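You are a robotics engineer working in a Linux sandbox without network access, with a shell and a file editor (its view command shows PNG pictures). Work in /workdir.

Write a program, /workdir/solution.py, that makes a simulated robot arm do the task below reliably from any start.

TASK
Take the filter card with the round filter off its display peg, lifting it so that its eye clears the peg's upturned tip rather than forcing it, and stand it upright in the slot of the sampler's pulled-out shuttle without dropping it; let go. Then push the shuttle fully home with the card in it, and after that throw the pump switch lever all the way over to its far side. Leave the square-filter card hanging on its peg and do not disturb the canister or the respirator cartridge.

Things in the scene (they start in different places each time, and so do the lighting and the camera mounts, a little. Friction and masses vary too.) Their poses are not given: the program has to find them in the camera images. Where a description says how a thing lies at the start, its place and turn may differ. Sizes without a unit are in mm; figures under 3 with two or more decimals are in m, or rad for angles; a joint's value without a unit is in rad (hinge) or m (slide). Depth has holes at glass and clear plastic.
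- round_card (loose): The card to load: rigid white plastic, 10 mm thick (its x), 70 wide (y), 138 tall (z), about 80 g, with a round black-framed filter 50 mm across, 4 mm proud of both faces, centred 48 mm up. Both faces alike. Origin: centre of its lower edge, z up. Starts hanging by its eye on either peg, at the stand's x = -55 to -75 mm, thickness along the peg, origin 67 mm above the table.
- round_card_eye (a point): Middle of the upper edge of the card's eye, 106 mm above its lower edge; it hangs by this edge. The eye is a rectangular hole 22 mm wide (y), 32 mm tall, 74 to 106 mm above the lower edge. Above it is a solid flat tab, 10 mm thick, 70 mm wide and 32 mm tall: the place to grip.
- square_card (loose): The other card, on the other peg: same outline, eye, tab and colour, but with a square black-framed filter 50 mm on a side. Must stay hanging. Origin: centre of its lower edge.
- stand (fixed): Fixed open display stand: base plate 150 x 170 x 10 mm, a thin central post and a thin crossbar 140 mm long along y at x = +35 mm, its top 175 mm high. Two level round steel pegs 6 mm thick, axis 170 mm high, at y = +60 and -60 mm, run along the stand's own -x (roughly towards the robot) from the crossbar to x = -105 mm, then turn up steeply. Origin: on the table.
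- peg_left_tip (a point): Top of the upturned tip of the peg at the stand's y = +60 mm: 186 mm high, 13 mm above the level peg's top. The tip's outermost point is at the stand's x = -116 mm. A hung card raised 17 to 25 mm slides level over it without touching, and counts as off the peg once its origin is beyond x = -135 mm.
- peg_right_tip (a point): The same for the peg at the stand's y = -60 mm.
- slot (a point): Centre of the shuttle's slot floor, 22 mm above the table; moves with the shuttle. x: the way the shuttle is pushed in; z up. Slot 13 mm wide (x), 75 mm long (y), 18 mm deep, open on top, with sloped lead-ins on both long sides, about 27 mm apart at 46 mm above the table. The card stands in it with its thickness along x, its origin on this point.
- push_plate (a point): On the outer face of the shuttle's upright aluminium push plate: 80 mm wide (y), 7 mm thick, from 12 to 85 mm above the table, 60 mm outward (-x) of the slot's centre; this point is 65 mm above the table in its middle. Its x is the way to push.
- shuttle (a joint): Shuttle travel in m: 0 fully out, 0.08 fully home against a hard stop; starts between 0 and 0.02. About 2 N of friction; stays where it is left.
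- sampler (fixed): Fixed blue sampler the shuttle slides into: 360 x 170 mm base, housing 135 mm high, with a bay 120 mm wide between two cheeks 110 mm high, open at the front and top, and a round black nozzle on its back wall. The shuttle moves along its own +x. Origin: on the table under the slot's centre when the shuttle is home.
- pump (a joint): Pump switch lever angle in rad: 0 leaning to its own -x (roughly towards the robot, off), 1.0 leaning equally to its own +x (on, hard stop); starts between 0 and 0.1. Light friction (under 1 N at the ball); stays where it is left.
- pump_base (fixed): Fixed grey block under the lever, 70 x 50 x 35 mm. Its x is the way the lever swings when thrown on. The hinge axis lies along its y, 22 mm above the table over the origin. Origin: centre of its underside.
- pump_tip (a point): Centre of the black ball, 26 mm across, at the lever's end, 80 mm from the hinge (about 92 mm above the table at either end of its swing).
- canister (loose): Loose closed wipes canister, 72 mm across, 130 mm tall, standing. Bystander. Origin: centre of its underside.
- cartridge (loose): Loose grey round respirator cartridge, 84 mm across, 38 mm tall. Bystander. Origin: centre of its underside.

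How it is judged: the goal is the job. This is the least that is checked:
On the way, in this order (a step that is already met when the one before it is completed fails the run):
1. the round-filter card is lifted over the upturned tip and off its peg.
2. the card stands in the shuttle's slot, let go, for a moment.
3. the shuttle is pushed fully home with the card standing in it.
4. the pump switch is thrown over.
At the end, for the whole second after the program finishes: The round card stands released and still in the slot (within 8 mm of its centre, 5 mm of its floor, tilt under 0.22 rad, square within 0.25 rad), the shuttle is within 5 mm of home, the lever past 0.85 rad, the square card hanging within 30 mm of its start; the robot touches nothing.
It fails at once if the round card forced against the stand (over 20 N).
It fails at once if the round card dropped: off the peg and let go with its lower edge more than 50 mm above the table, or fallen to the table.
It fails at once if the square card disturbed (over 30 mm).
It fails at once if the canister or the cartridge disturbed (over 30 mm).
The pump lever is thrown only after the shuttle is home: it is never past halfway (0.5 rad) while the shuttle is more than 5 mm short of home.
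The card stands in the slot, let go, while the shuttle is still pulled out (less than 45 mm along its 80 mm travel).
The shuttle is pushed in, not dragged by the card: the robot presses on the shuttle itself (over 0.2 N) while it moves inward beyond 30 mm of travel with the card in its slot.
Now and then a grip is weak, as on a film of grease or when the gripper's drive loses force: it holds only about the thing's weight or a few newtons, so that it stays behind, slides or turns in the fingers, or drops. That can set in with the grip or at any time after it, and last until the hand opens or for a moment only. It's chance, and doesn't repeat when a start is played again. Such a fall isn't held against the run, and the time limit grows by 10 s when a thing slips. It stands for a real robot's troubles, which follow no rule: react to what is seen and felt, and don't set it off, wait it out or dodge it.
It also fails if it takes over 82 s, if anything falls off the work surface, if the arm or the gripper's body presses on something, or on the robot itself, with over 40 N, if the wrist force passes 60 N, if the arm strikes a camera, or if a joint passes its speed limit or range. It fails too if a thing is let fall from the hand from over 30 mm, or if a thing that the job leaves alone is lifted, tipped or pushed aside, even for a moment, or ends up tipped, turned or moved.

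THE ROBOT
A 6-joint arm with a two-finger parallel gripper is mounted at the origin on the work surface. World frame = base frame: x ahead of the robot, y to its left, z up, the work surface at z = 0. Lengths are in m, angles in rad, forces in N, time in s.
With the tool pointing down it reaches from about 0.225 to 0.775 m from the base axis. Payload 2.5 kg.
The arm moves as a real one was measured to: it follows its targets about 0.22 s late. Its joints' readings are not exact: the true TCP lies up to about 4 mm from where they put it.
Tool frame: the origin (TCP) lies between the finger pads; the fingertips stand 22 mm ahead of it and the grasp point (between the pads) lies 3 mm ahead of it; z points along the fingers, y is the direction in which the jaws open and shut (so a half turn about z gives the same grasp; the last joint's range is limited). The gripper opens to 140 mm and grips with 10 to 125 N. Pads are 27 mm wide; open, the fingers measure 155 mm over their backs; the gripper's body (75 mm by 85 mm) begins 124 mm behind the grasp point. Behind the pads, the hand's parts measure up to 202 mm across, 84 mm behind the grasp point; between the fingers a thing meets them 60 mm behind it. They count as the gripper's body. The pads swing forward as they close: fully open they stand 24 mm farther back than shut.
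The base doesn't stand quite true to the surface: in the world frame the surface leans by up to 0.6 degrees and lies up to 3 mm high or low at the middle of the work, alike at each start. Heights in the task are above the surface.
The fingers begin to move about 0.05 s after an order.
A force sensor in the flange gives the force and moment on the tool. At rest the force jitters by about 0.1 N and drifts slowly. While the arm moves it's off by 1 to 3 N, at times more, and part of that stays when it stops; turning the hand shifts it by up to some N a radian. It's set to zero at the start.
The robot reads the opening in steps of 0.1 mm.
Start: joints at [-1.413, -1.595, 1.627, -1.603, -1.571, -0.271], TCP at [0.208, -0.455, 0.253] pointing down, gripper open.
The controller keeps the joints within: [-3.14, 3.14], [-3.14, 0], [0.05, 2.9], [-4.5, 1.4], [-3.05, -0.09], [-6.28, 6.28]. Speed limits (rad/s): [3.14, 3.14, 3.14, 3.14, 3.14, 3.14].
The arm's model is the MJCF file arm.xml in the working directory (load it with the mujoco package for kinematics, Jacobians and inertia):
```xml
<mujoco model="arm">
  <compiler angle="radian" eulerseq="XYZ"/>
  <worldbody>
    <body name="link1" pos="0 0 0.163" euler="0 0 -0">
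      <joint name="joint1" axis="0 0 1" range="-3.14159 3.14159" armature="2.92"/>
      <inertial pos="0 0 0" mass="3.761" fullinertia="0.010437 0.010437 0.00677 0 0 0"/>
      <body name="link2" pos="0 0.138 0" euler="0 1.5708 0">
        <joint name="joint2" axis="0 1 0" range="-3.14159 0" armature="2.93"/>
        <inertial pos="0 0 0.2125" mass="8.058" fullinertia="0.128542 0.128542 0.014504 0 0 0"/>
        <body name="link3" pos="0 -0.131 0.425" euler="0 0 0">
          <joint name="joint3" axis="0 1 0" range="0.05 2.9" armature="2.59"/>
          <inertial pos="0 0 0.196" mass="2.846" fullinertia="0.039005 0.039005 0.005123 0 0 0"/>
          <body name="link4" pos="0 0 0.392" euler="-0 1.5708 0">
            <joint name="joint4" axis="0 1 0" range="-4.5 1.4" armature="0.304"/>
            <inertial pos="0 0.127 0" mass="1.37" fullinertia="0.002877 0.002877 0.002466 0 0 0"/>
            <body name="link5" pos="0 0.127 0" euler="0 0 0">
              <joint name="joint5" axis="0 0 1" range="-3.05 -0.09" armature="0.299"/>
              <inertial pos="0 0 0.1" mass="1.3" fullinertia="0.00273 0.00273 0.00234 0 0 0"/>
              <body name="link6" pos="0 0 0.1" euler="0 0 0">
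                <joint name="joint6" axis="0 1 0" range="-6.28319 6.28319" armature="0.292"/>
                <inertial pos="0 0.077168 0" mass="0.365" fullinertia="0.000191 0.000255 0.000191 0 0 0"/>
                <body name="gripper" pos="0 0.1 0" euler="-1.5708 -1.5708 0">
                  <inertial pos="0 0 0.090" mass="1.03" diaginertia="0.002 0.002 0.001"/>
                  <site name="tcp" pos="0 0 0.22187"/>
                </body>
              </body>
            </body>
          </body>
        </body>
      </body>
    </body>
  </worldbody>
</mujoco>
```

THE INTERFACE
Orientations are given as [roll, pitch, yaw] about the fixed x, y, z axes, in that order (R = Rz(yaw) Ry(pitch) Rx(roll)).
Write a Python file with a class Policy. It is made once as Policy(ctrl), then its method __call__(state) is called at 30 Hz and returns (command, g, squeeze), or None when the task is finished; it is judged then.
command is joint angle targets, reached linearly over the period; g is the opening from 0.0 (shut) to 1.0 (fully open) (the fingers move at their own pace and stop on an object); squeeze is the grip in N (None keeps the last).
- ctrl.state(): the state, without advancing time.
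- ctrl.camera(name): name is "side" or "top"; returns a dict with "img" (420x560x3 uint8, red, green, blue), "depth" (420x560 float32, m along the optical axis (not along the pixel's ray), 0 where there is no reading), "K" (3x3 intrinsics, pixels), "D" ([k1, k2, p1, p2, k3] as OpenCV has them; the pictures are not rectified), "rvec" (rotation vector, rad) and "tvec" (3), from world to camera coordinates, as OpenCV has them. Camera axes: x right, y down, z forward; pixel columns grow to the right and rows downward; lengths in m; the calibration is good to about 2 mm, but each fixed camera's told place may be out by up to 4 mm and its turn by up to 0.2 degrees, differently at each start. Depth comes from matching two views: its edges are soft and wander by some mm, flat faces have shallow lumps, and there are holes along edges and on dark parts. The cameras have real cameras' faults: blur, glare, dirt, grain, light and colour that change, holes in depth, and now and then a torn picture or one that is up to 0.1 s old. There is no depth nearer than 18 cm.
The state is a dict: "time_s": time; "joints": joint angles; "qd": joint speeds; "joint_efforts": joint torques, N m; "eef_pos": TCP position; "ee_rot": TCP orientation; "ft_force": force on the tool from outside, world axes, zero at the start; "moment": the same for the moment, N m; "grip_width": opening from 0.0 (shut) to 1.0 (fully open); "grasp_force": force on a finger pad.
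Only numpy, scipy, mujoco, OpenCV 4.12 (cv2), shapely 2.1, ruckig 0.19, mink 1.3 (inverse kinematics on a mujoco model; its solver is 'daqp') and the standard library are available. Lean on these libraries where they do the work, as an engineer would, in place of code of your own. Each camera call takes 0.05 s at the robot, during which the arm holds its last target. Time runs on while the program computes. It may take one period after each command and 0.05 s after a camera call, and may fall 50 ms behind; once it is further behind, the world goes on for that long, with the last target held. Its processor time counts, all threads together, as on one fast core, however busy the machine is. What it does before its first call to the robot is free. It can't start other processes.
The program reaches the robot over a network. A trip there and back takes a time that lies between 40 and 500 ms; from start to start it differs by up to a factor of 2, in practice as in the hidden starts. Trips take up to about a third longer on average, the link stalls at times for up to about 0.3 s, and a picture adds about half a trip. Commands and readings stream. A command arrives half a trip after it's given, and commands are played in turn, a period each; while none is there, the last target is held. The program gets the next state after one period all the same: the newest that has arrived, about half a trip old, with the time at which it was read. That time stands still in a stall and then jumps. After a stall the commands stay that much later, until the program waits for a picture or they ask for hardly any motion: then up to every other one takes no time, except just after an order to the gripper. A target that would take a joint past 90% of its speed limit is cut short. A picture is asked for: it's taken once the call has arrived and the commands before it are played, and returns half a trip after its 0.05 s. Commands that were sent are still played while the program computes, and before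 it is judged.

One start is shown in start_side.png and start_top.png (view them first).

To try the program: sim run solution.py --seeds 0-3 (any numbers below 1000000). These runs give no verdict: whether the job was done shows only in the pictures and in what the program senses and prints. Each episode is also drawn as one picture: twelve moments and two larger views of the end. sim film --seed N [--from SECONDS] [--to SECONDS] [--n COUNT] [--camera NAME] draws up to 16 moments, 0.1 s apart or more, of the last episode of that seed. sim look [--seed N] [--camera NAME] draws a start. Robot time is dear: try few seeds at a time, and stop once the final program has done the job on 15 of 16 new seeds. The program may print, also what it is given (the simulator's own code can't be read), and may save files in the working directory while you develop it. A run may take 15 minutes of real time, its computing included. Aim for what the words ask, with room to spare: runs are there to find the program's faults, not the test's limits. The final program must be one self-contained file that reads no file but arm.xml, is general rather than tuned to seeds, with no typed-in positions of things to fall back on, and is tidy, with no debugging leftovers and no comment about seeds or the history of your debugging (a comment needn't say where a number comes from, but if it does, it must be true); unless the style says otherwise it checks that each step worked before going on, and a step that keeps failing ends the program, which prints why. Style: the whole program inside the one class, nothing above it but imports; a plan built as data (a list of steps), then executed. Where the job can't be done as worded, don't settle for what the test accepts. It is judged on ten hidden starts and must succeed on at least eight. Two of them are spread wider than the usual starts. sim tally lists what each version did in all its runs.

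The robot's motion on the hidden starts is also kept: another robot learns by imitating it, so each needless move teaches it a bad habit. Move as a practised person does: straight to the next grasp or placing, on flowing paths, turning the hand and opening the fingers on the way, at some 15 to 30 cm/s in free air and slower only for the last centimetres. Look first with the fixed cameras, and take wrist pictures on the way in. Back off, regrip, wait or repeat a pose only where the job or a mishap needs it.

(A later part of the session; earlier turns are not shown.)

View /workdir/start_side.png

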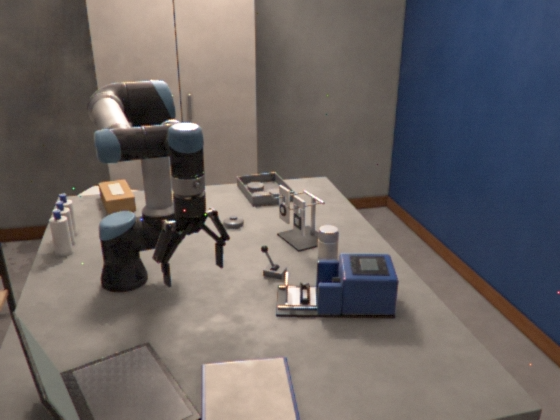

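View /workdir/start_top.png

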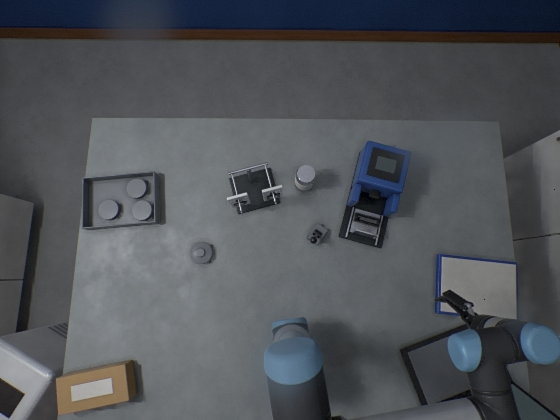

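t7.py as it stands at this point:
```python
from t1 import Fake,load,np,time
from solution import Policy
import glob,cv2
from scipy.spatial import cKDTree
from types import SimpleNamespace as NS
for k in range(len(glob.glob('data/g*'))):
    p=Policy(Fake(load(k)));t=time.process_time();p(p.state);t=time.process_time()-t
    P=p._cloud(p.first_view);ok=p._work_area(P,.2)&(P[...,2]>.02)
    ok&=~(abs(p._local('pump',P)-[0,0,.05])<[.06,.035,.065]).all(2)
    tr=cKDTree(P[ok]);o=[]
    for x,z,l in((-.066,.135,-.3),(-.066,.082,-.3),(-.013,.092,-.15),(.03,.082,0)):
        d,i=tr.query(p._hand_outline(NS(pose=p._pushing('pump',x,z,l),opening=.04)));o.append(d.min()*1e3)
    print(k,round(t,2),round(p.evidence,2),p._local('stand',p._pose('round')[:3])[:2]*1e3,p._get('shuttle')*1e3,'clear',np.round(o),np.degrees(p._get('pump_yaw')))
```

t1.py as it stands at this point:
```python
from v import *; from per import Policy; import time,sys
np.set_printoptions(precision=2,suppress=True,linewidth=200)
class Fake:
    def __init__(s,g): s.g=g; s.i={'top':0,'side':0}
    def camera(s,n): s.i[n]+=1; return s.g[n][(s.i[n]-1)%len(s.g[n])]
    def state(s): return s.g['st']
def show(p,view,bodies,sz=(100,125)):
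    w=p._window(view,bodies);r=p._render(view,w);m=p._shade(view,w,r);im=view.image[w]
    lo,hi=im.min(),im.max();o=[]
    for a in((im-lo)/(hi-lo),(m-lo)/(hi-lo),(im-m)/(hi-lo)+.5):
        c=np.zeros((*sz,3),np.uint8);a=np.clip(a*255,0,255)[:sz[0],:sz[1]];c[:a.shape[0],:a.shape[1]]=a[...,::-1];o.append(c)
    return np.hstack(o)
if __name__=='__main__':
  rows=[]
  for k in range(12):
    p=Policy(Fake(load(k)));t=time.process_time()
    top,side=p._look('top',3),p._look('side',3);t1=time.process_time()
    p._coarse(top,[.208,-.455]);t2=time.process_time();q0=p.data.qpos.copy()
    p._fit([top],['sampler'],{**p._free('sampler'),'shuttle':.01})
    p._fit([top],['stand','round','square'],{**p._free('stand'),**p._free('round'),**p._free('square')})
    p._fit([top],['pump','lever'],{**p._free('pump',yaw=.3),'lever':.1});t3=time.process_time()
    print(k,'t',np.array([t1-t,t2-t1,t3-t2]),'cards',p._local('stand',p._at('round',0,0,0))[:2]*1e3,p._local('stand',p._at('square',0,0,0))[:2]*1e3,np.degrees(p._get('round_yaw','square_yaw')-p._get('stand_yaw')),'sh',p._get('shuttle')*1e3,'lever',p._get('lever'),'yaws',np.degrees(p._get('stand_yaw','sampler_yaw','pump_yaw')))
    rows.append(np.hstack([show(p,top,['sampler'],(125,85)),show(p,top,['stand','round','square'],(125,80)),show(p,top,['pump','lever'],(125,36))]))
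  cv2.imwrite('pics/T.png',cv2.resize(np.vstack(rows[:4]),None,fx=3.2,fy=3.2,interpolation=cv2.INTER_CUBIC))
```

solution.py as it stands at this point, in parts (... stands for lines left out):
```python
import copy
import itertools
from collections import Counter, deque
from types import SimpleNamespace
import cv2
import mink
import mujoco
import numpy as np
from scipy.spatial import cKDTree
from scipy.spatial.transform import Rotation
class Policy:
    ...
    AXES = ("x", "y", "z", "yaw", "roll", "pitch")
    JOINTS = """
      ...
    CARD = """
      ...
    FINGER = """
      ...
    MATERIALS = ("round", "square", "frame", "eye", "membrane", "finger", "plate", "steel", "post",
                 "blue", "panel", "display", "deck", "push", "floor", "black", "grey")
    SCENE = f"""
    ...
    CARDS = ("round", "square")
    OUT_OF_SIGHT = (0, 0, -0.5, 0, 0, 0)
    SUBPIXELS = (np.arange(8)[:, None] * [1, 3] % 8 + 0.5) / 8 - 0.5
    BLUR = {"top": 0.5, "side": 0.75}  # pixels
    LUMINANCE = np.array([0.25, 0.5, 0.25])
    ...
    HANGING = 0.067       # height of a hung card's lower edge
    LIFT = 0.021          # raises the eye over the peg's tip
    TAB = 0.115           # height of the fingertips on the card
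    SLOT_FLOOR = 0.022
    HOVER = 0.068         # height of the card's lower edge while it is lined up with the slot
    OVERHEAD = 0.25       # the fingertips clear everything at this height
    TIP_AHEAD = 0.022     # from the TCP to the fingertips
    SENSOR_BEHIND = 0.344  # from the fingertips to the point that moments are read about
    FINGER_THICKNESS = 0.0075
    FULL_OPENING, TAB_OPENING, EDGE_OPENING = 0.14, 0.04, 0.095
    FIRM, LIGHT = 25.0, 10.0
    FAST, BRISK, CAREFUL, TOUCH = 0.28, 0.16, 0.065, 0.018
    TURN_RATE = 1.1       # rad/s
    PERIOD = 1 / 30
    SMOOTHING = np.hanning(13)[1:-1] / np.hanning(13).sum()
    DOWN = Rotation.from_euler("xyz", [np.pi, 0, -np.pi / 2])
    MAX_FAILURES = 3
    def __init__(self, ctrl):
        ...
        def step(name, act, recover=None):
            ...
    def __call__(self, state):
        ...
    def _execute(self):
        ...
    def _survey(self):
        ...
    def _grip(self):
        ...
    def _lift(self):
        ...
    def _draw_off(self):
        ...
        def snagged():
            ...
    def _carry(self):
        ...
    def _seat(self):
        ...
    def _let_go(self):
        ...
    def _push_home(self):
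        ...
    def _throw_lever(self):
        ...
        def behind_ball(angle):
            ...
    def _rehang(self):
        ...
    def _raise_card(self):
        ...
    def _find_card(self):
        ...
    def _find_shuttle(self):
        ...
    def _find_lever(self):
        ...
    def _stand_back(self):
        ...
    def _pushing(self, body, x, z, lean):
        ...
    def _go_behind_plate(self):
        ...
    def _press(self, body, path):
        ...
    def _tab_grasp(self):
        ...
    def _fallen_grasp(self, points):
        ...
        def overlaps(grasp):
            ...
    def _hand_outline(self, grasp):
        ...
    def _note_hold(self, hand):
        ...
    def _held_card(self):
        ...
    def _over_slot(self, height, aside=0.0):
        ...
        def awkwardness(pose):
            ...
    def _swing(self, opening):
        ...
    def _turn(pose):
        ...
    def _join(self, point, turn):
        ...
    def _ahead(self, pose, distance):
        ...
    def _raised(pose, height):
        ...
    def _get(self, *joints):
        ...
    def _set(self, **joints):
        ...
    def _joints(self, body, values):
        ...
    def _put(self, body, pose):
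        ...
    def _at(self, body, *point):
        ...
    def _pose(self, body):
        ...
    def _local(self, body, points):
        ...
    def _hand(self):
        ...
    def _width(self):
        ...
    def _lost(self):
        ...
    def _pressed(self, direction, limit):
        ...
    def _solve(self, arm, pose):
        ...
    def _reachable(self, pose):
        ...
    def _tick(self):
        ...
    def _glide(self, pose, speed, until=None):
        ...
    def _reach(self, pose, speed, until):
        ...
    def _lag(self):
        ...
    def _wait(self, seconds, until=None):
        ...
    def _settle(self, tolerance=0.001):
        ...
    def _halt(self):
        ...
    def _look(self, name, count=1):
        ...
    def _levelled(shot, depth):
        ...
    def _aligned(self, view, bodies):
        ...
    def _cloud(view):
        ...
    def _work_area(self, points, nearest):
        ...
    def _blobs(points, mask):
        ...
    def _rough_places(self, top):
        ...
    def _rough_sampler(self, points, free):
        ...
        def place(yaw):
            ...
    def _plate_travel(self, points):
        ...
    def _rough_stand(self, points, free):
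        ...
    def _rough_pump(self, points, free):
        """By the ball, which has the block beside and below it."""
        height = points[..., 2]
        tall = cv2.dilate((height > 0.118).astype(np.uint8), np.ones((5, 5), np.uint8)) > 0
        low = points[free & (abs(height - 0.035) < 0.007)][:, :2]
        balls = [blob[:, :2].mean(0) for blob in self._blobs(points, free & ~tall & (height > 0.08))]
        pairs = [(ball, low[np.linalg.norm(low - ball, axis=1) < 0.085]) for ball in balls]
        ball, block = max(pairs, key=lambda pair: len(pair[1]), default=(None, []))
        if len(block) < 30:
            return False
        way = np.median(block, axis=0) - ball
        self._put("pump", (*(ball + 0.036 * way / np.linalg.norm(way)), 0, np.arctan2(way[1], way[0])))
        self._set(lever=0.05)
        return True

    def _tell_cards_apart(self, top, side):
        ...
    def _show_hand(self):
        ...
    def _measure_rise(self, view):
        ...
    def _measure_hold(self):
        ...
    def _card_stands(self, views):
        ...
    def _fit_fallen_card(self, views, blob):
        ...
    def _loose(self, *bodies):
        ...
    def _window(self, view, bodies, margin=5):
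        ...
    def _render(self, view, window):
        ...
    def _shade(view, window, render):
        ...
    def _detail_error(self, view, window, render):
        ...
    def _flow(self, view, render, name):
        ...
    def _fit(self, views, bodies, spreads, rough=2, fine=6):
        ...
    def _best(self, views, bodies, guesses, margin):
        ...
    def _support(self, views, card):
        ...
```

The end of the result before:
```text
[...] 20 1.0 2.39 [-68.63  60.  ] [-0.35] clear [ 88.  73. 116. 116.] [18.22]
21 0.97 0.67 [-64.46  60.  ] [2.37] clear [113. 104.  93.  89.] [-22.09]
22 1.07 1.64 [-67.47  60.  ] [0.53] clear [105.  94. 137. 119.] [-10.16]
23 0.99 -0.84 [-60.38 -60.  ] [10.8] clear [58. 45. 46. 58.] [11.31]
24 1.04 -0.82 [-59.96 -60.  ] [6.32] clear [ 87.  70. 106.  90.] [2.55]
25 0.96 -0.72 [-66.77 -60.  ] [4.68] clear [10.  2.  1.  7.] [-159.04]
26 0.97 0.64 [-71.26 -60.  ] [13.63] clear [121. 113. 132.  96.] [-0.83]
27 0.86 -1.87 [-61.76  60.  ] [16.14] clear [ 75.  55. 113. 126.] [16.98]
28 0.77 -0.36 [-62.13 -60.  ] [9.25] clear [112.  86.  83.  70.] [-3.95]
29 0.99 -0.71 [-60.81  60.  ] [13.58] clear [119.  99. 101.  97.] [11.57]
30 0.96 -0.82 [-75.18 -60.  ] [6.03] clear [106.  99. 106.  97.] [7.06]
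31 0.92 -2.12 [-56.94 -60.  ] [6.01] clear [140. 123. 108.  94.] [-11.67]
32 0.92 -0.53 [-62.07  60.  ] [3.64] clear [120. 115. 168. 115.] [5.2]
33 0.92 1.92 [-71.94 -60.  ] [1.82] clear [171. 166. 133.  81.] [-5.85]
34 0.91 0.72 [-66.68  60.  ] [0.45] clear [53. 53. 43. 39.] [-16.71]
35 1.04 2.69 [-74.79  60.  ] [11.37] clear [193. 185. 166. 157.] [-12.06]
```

```bash
cd /workdir; cat > t8.py <<'E'
from t1 import Fake,load,np
from solution import Policy
import glob,cv2
ims=[]
for k in range(len(glob.glob('data/g*'))):
    p=Policy(Fake(load(k)));p(p.state);v=p.first_view;c=v.camera
    pr=lambda P:cv2.projectPoints((np.array(P)[:,:3]-c.place)@c.turn,np.zeros(3),np.zeros(3),c.K,c.D)[0][:,0]
    u,w=pr([p._at('pump',0,0,.035)])[0].astype(int);im=v.image[w-22:w+22,u-22:u+22];im=(im-im.min())/(im.max()-im.min())*255
    im=cv2.resize(im.astype(np.uint8)[...,::-1],None,fx=5,fy=5,interpolation=cv2.INTER_CUBIC)
    f=lambda P:((pr(P)-[u-22,w-22]+.5)*5).astype(np.int32)
    cv2.polylines(im,[f([p._at('pump',a*.035,b*.025,.035) for a,b in((1,1),(1,-1),(-1,-1),(-1,1))])],True,(0,0,255));cv2.circle(im,tuple(map(int,f([p._at('lever',0,0,.08)])[0])),3,(0,255,0));cv2.putText(im,str(k),(3,15),0,.5,(0,255,255));ims.append(im)
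cv2.imwrite('pics/T.png',np.vstack([np.hstack(ims[i:i+9]) for i in range(0,36,9)]))
E
OPENBLAS_NUM_THREADS=1 python t8.py
```

View /workdir/pics/T.png

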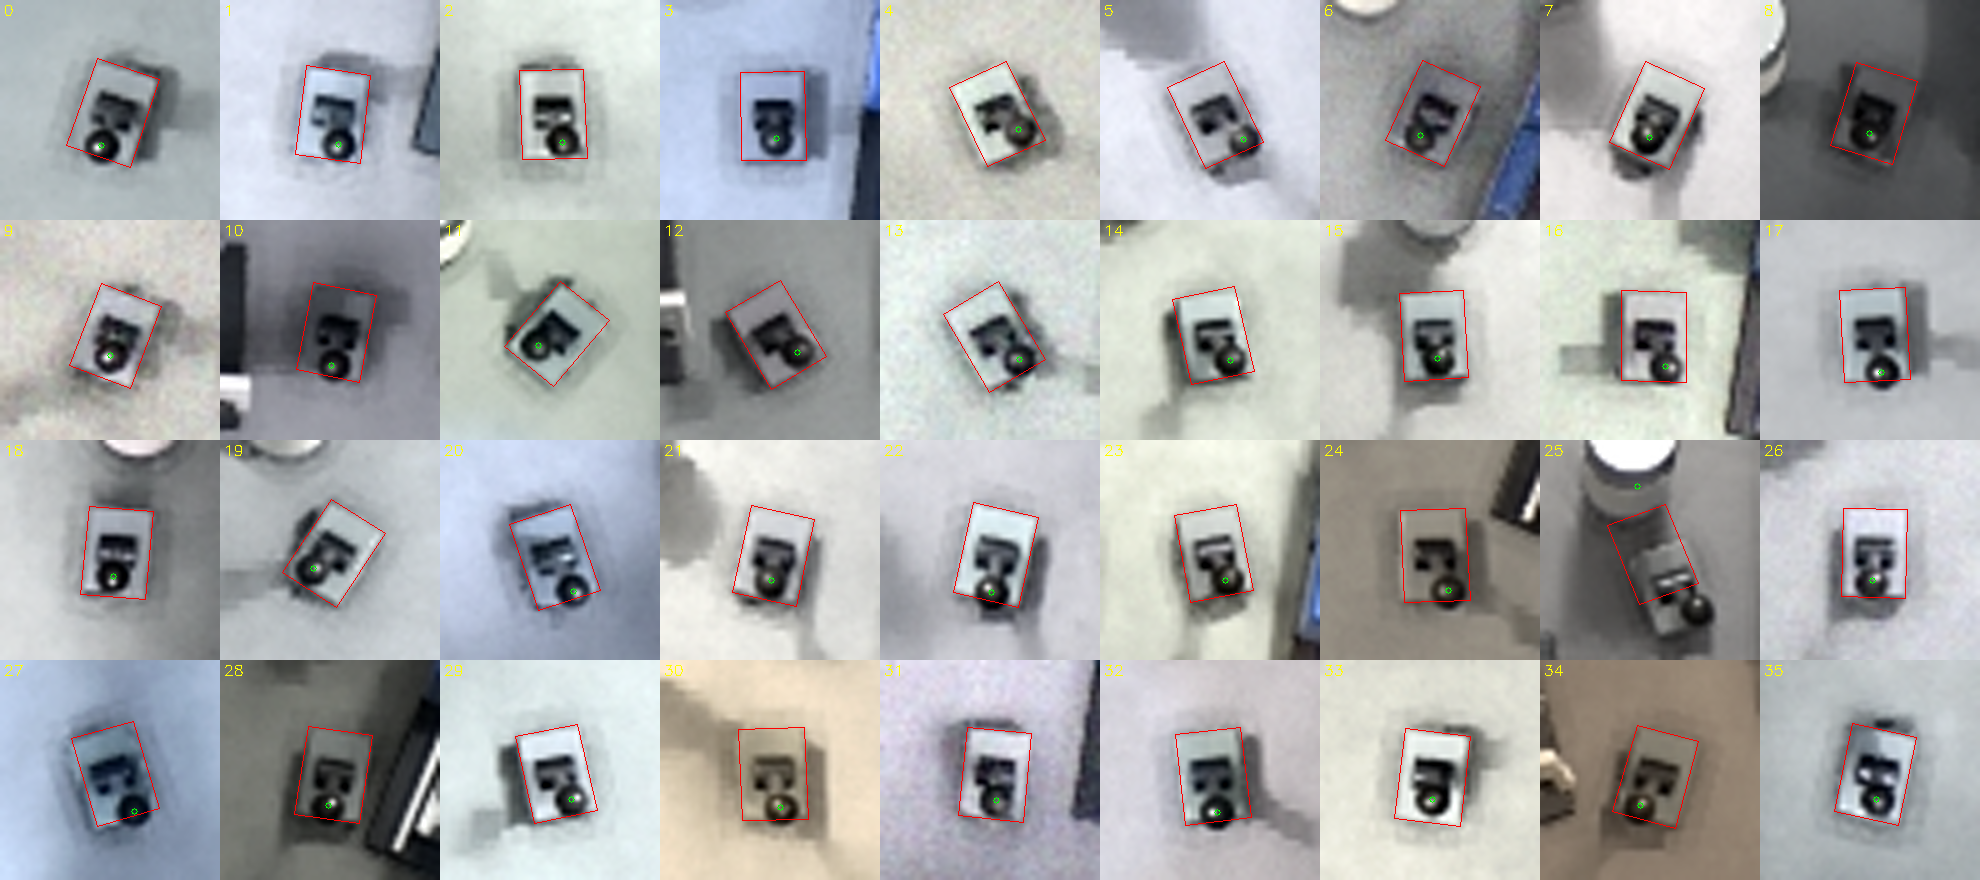

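```bash
cd /workdir; python - <<'E'
s=open('solution.py').read()
a=s.index("        height = points[..., 2]\n        tall =");b=s.index("        pairs = [")
s=s[:a]+'''        height = points[..., 2]
        free = free & (height > 0.025)
        tall = cKDTree(points[height > 0.118][:, :2])
        free[free] = tall.query(points[free][:, :2])[0] > 0.02
        low = points[free & (abs(height - 0.035) < 0.007)][:, :2]
        balls = [blob[:, :2].mean(0) for blob in self._blobs(points, free & (height > 0.08))]
'''+s[b:]
open('solution.py','w').write(s)
E
OPENBLAS_NUM_THREADS=1 python t7.py | awk '{print $1,$2,$(NF-1),$NF}' | tr '\n' ';'; cat solution.py logger.txt probe.txt > dev.py; sim run dev.py --seeds 0-3
```

```text
0 0.8 171.] [-20.43];1 0.96 109.] [-10.66];2 0.82 112.] [5.7];3 0.84 62.] [-5.07];4 0.89 108.] [19.35];5 0.83 112.] [25.42];6 0.78 49.] [-23.42];7 0.9 96.] [-18.67];8 0.93 69.] [-23.17];9 1.04 82.] [-24.2];10 0.9 42.] [-10.12];11 0.9 93.] [-37.58];12 0.93 41.] [26.38];13 0.89 119.] [29.97];14 0.88 77.] [13.61];15 0.99 47.] [4.22];16 1.02 70.] [3.29];17 0.9 62.] [3.48];18 0.91 41.] [-3.78];19 0.9 58.] [-34.7];20 0.95 116.] [18.22];21 0.93 89.] [-22.09];22 0.97 119.] [-10.16];23 0.91 58.] [11.31];24 0.95 90.] [2.55];25 0.94 30.] [17.49];26 0.93 96.] [-0.83];27 0.79 126.] [16.98];28 0.72 70.] [-3.95];29 0.91 97.] [11.57];30 0.89 97.] [7.06];31 0.85 94.] [-11.67];32 0.84 115.] [5.2];33 0.87 81.] [-5.85];34 0.87 39.] [-16.71];35 0.95 157.] [-12.06];seed 0: stopped at 24.67 s: the force at the wrist passed 60 N (24.67 s, 1.23 s of it while the program computed)
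  peaks (forces smoothed over 0.04 s; joint_speed as a share of its limit): {'wrist_N': 60.94, 'joint_speed': 0.38}
  printed:
    run 5
    1.8 survey peak 0 w 140.0 ev -1.11 shuttle [10.3] origin [-1.3 -0.2 -0.2]
    6.2 grip peak 4 w 8.7 
    7.4 lift peak 3 w 8.7 rise 21 [89.3 77.6 68.5 55.7 43.8 28.  10.3  0.   7.5]
    9.2 draw off peak 4 w 8.7 
    12.2 carry peak 5 w 8.7 
      hold [ 1.  -0.3 -1.3] [0. 0. 0.] best 0 -60.95650982490565
    15.5 seat peak 9 w 8.7 edge [ 0.1  0.  22.7]
      walls [ 0.2 -4.7] card y off centre 2.2
      support 0.96
    20.9 let go peak 33 w 40.1 foot [-1.   0.  21.8] shuttle [11.1]
      miss 0.1 w 39.9
    24.3 push home peak 34 w 39.9 
seed 1: ran (30.74 s, 1.48 s of it while the program computed)
  peaks (forces smoothed over 0.04 s; joint_speed as a share of its limit): {'wrist_N': 33.8, 'joint_speed': 0.42}
  printed:
    run 6
    1.7 survey peak 0 w 140.0 ev -1.78 shuttle [7.8] origin [ 0.1 -6.2 -1.7]
    5.5 grip peak 9 w 8.8 
    6.7 lift peak 3 w 8.8 rise 21 [301.3 272.2 239.  201.8 170.3 115.2  46.3   0.   24.6]
    8.5 draw off peak 3 w 8.4 
    10.9 carry peak 3 w 8.4 
      hold [-2.1 -1.1 -7.3] [ 0.   1.4 -0. ] best 5 2.594149437091346
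    13.9 seat peak 8 w 8.4 edge [ 0.2 -0.1 21.2]
      walls [ 1.2 -4.2] card y off centre 1.5
      support 0.91
    19.2 let go peak 27 w 40.1 foot [ 0.6 -1.3 23.1] shuttle [7.7]
      miss 3.9 w 39.9
    22.8 push home peak 18 w 39.9 
      miss 6.4 w 39.9
    29.4 throw lever peak 38 w 39.9 
    29.4 s: card loaded, shuttle home, pump on.
seed 2: ran (30.17 s, 1.46 s of it while the program computed)
  peaks (forces smoothed over 0.04 s; joint_speed as a share of its limit): {'wrist_N': 26.28, 'joint_speed': 0.36}
  printed:
    run 3
    1.6 survey peak 0 w 140.0 ev -0.61 shuttle [13.] origin [-0.5  1.9 -1.4]
    5.7 grip peak 4 w 8.7 
    6.8 lift peak 4 w 8.7 rise 24 [109.9  93.5  77.7  61.6  47.   33.   15.    0.3   0. ]
    8.6 draw off peak 3 w 8.7 
    11.6 carry peak 4 w 8.7 
      hold [2.8 1.8 4.4] [ 0.  -0.6  0. ] best 17 2.3908677933536637
    14.6 seat peak 11 w 8.7 edge [-0.   0.  28.4]
      walls [ 0.8 -4.4] card y off centre 1.8
      support 0.94
    20.0 let go peak 28 w 40.1 foot [ 2.3 -2.2 21.7] shuttle [11.6]
      miss -4.3 w 39.9
    22.6 push home peak 9 w 39.9 
      miss -1.8 w 39.9
    28.8 throw lever peak 27 w 39.9 
    28.8 s: card loaded, shuttle home, pump on.
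seed 3: ran (30.78 s, 1.37 s of it while the program computed)
  peaks (forces smoothed over 0.04 s; joint_speed as a share of its limit): {'wrist_N': 33.85, 'joint_speed': 0.43}
  printed:
    run 4
    1.7 survey peak 0 w 140.0 ev 1.09 shuttle [12.9] origin [-0.1 -1.2 -1.4]
    5.6 grip peak 4 w 8.8 
    6.7 lift peak 2 w 8.8 rise 21 [131.5 112.   92.6  69.7  53.4  25.4   5.8   0.   32.1]
    8.6 draw off peak 3 w 8.8 
    11.0 carry peak 4 w 8.8 
      hold [ 0.1  0.8 -0.1] [0. 0. 0.] best 0 -35.16279729447342
    14.4 seat peak 9 w 8.8 edge [ 0.1  0.  21.4]
      walls [ 1.6 -3.7] card y off centre 1.1
      support 0.89
    20.0 let go peak 31 w 40.1 foot [-0.7 -1.7 21.7] shuttle [14.1]
      miss 0.7 w 39.9
    23.2 push home peak 13 w 39.9 
      miss 4.6 w 39.9
    29.4 throw lever peak 35 w 39.9 
    29.4 s: card loaded, shuttle home, pump on.
seed 0 drawn, picture: /workdir/pics/film_55_0.png
seed 1 drawn, picture: /workdir/pics/film_55_1.png
seed 2 drawn, picture: /workdir/pics/film_55_2.png
seed 3 drawn, picture: /workdir/pics/film_55_3.png
4 run
```

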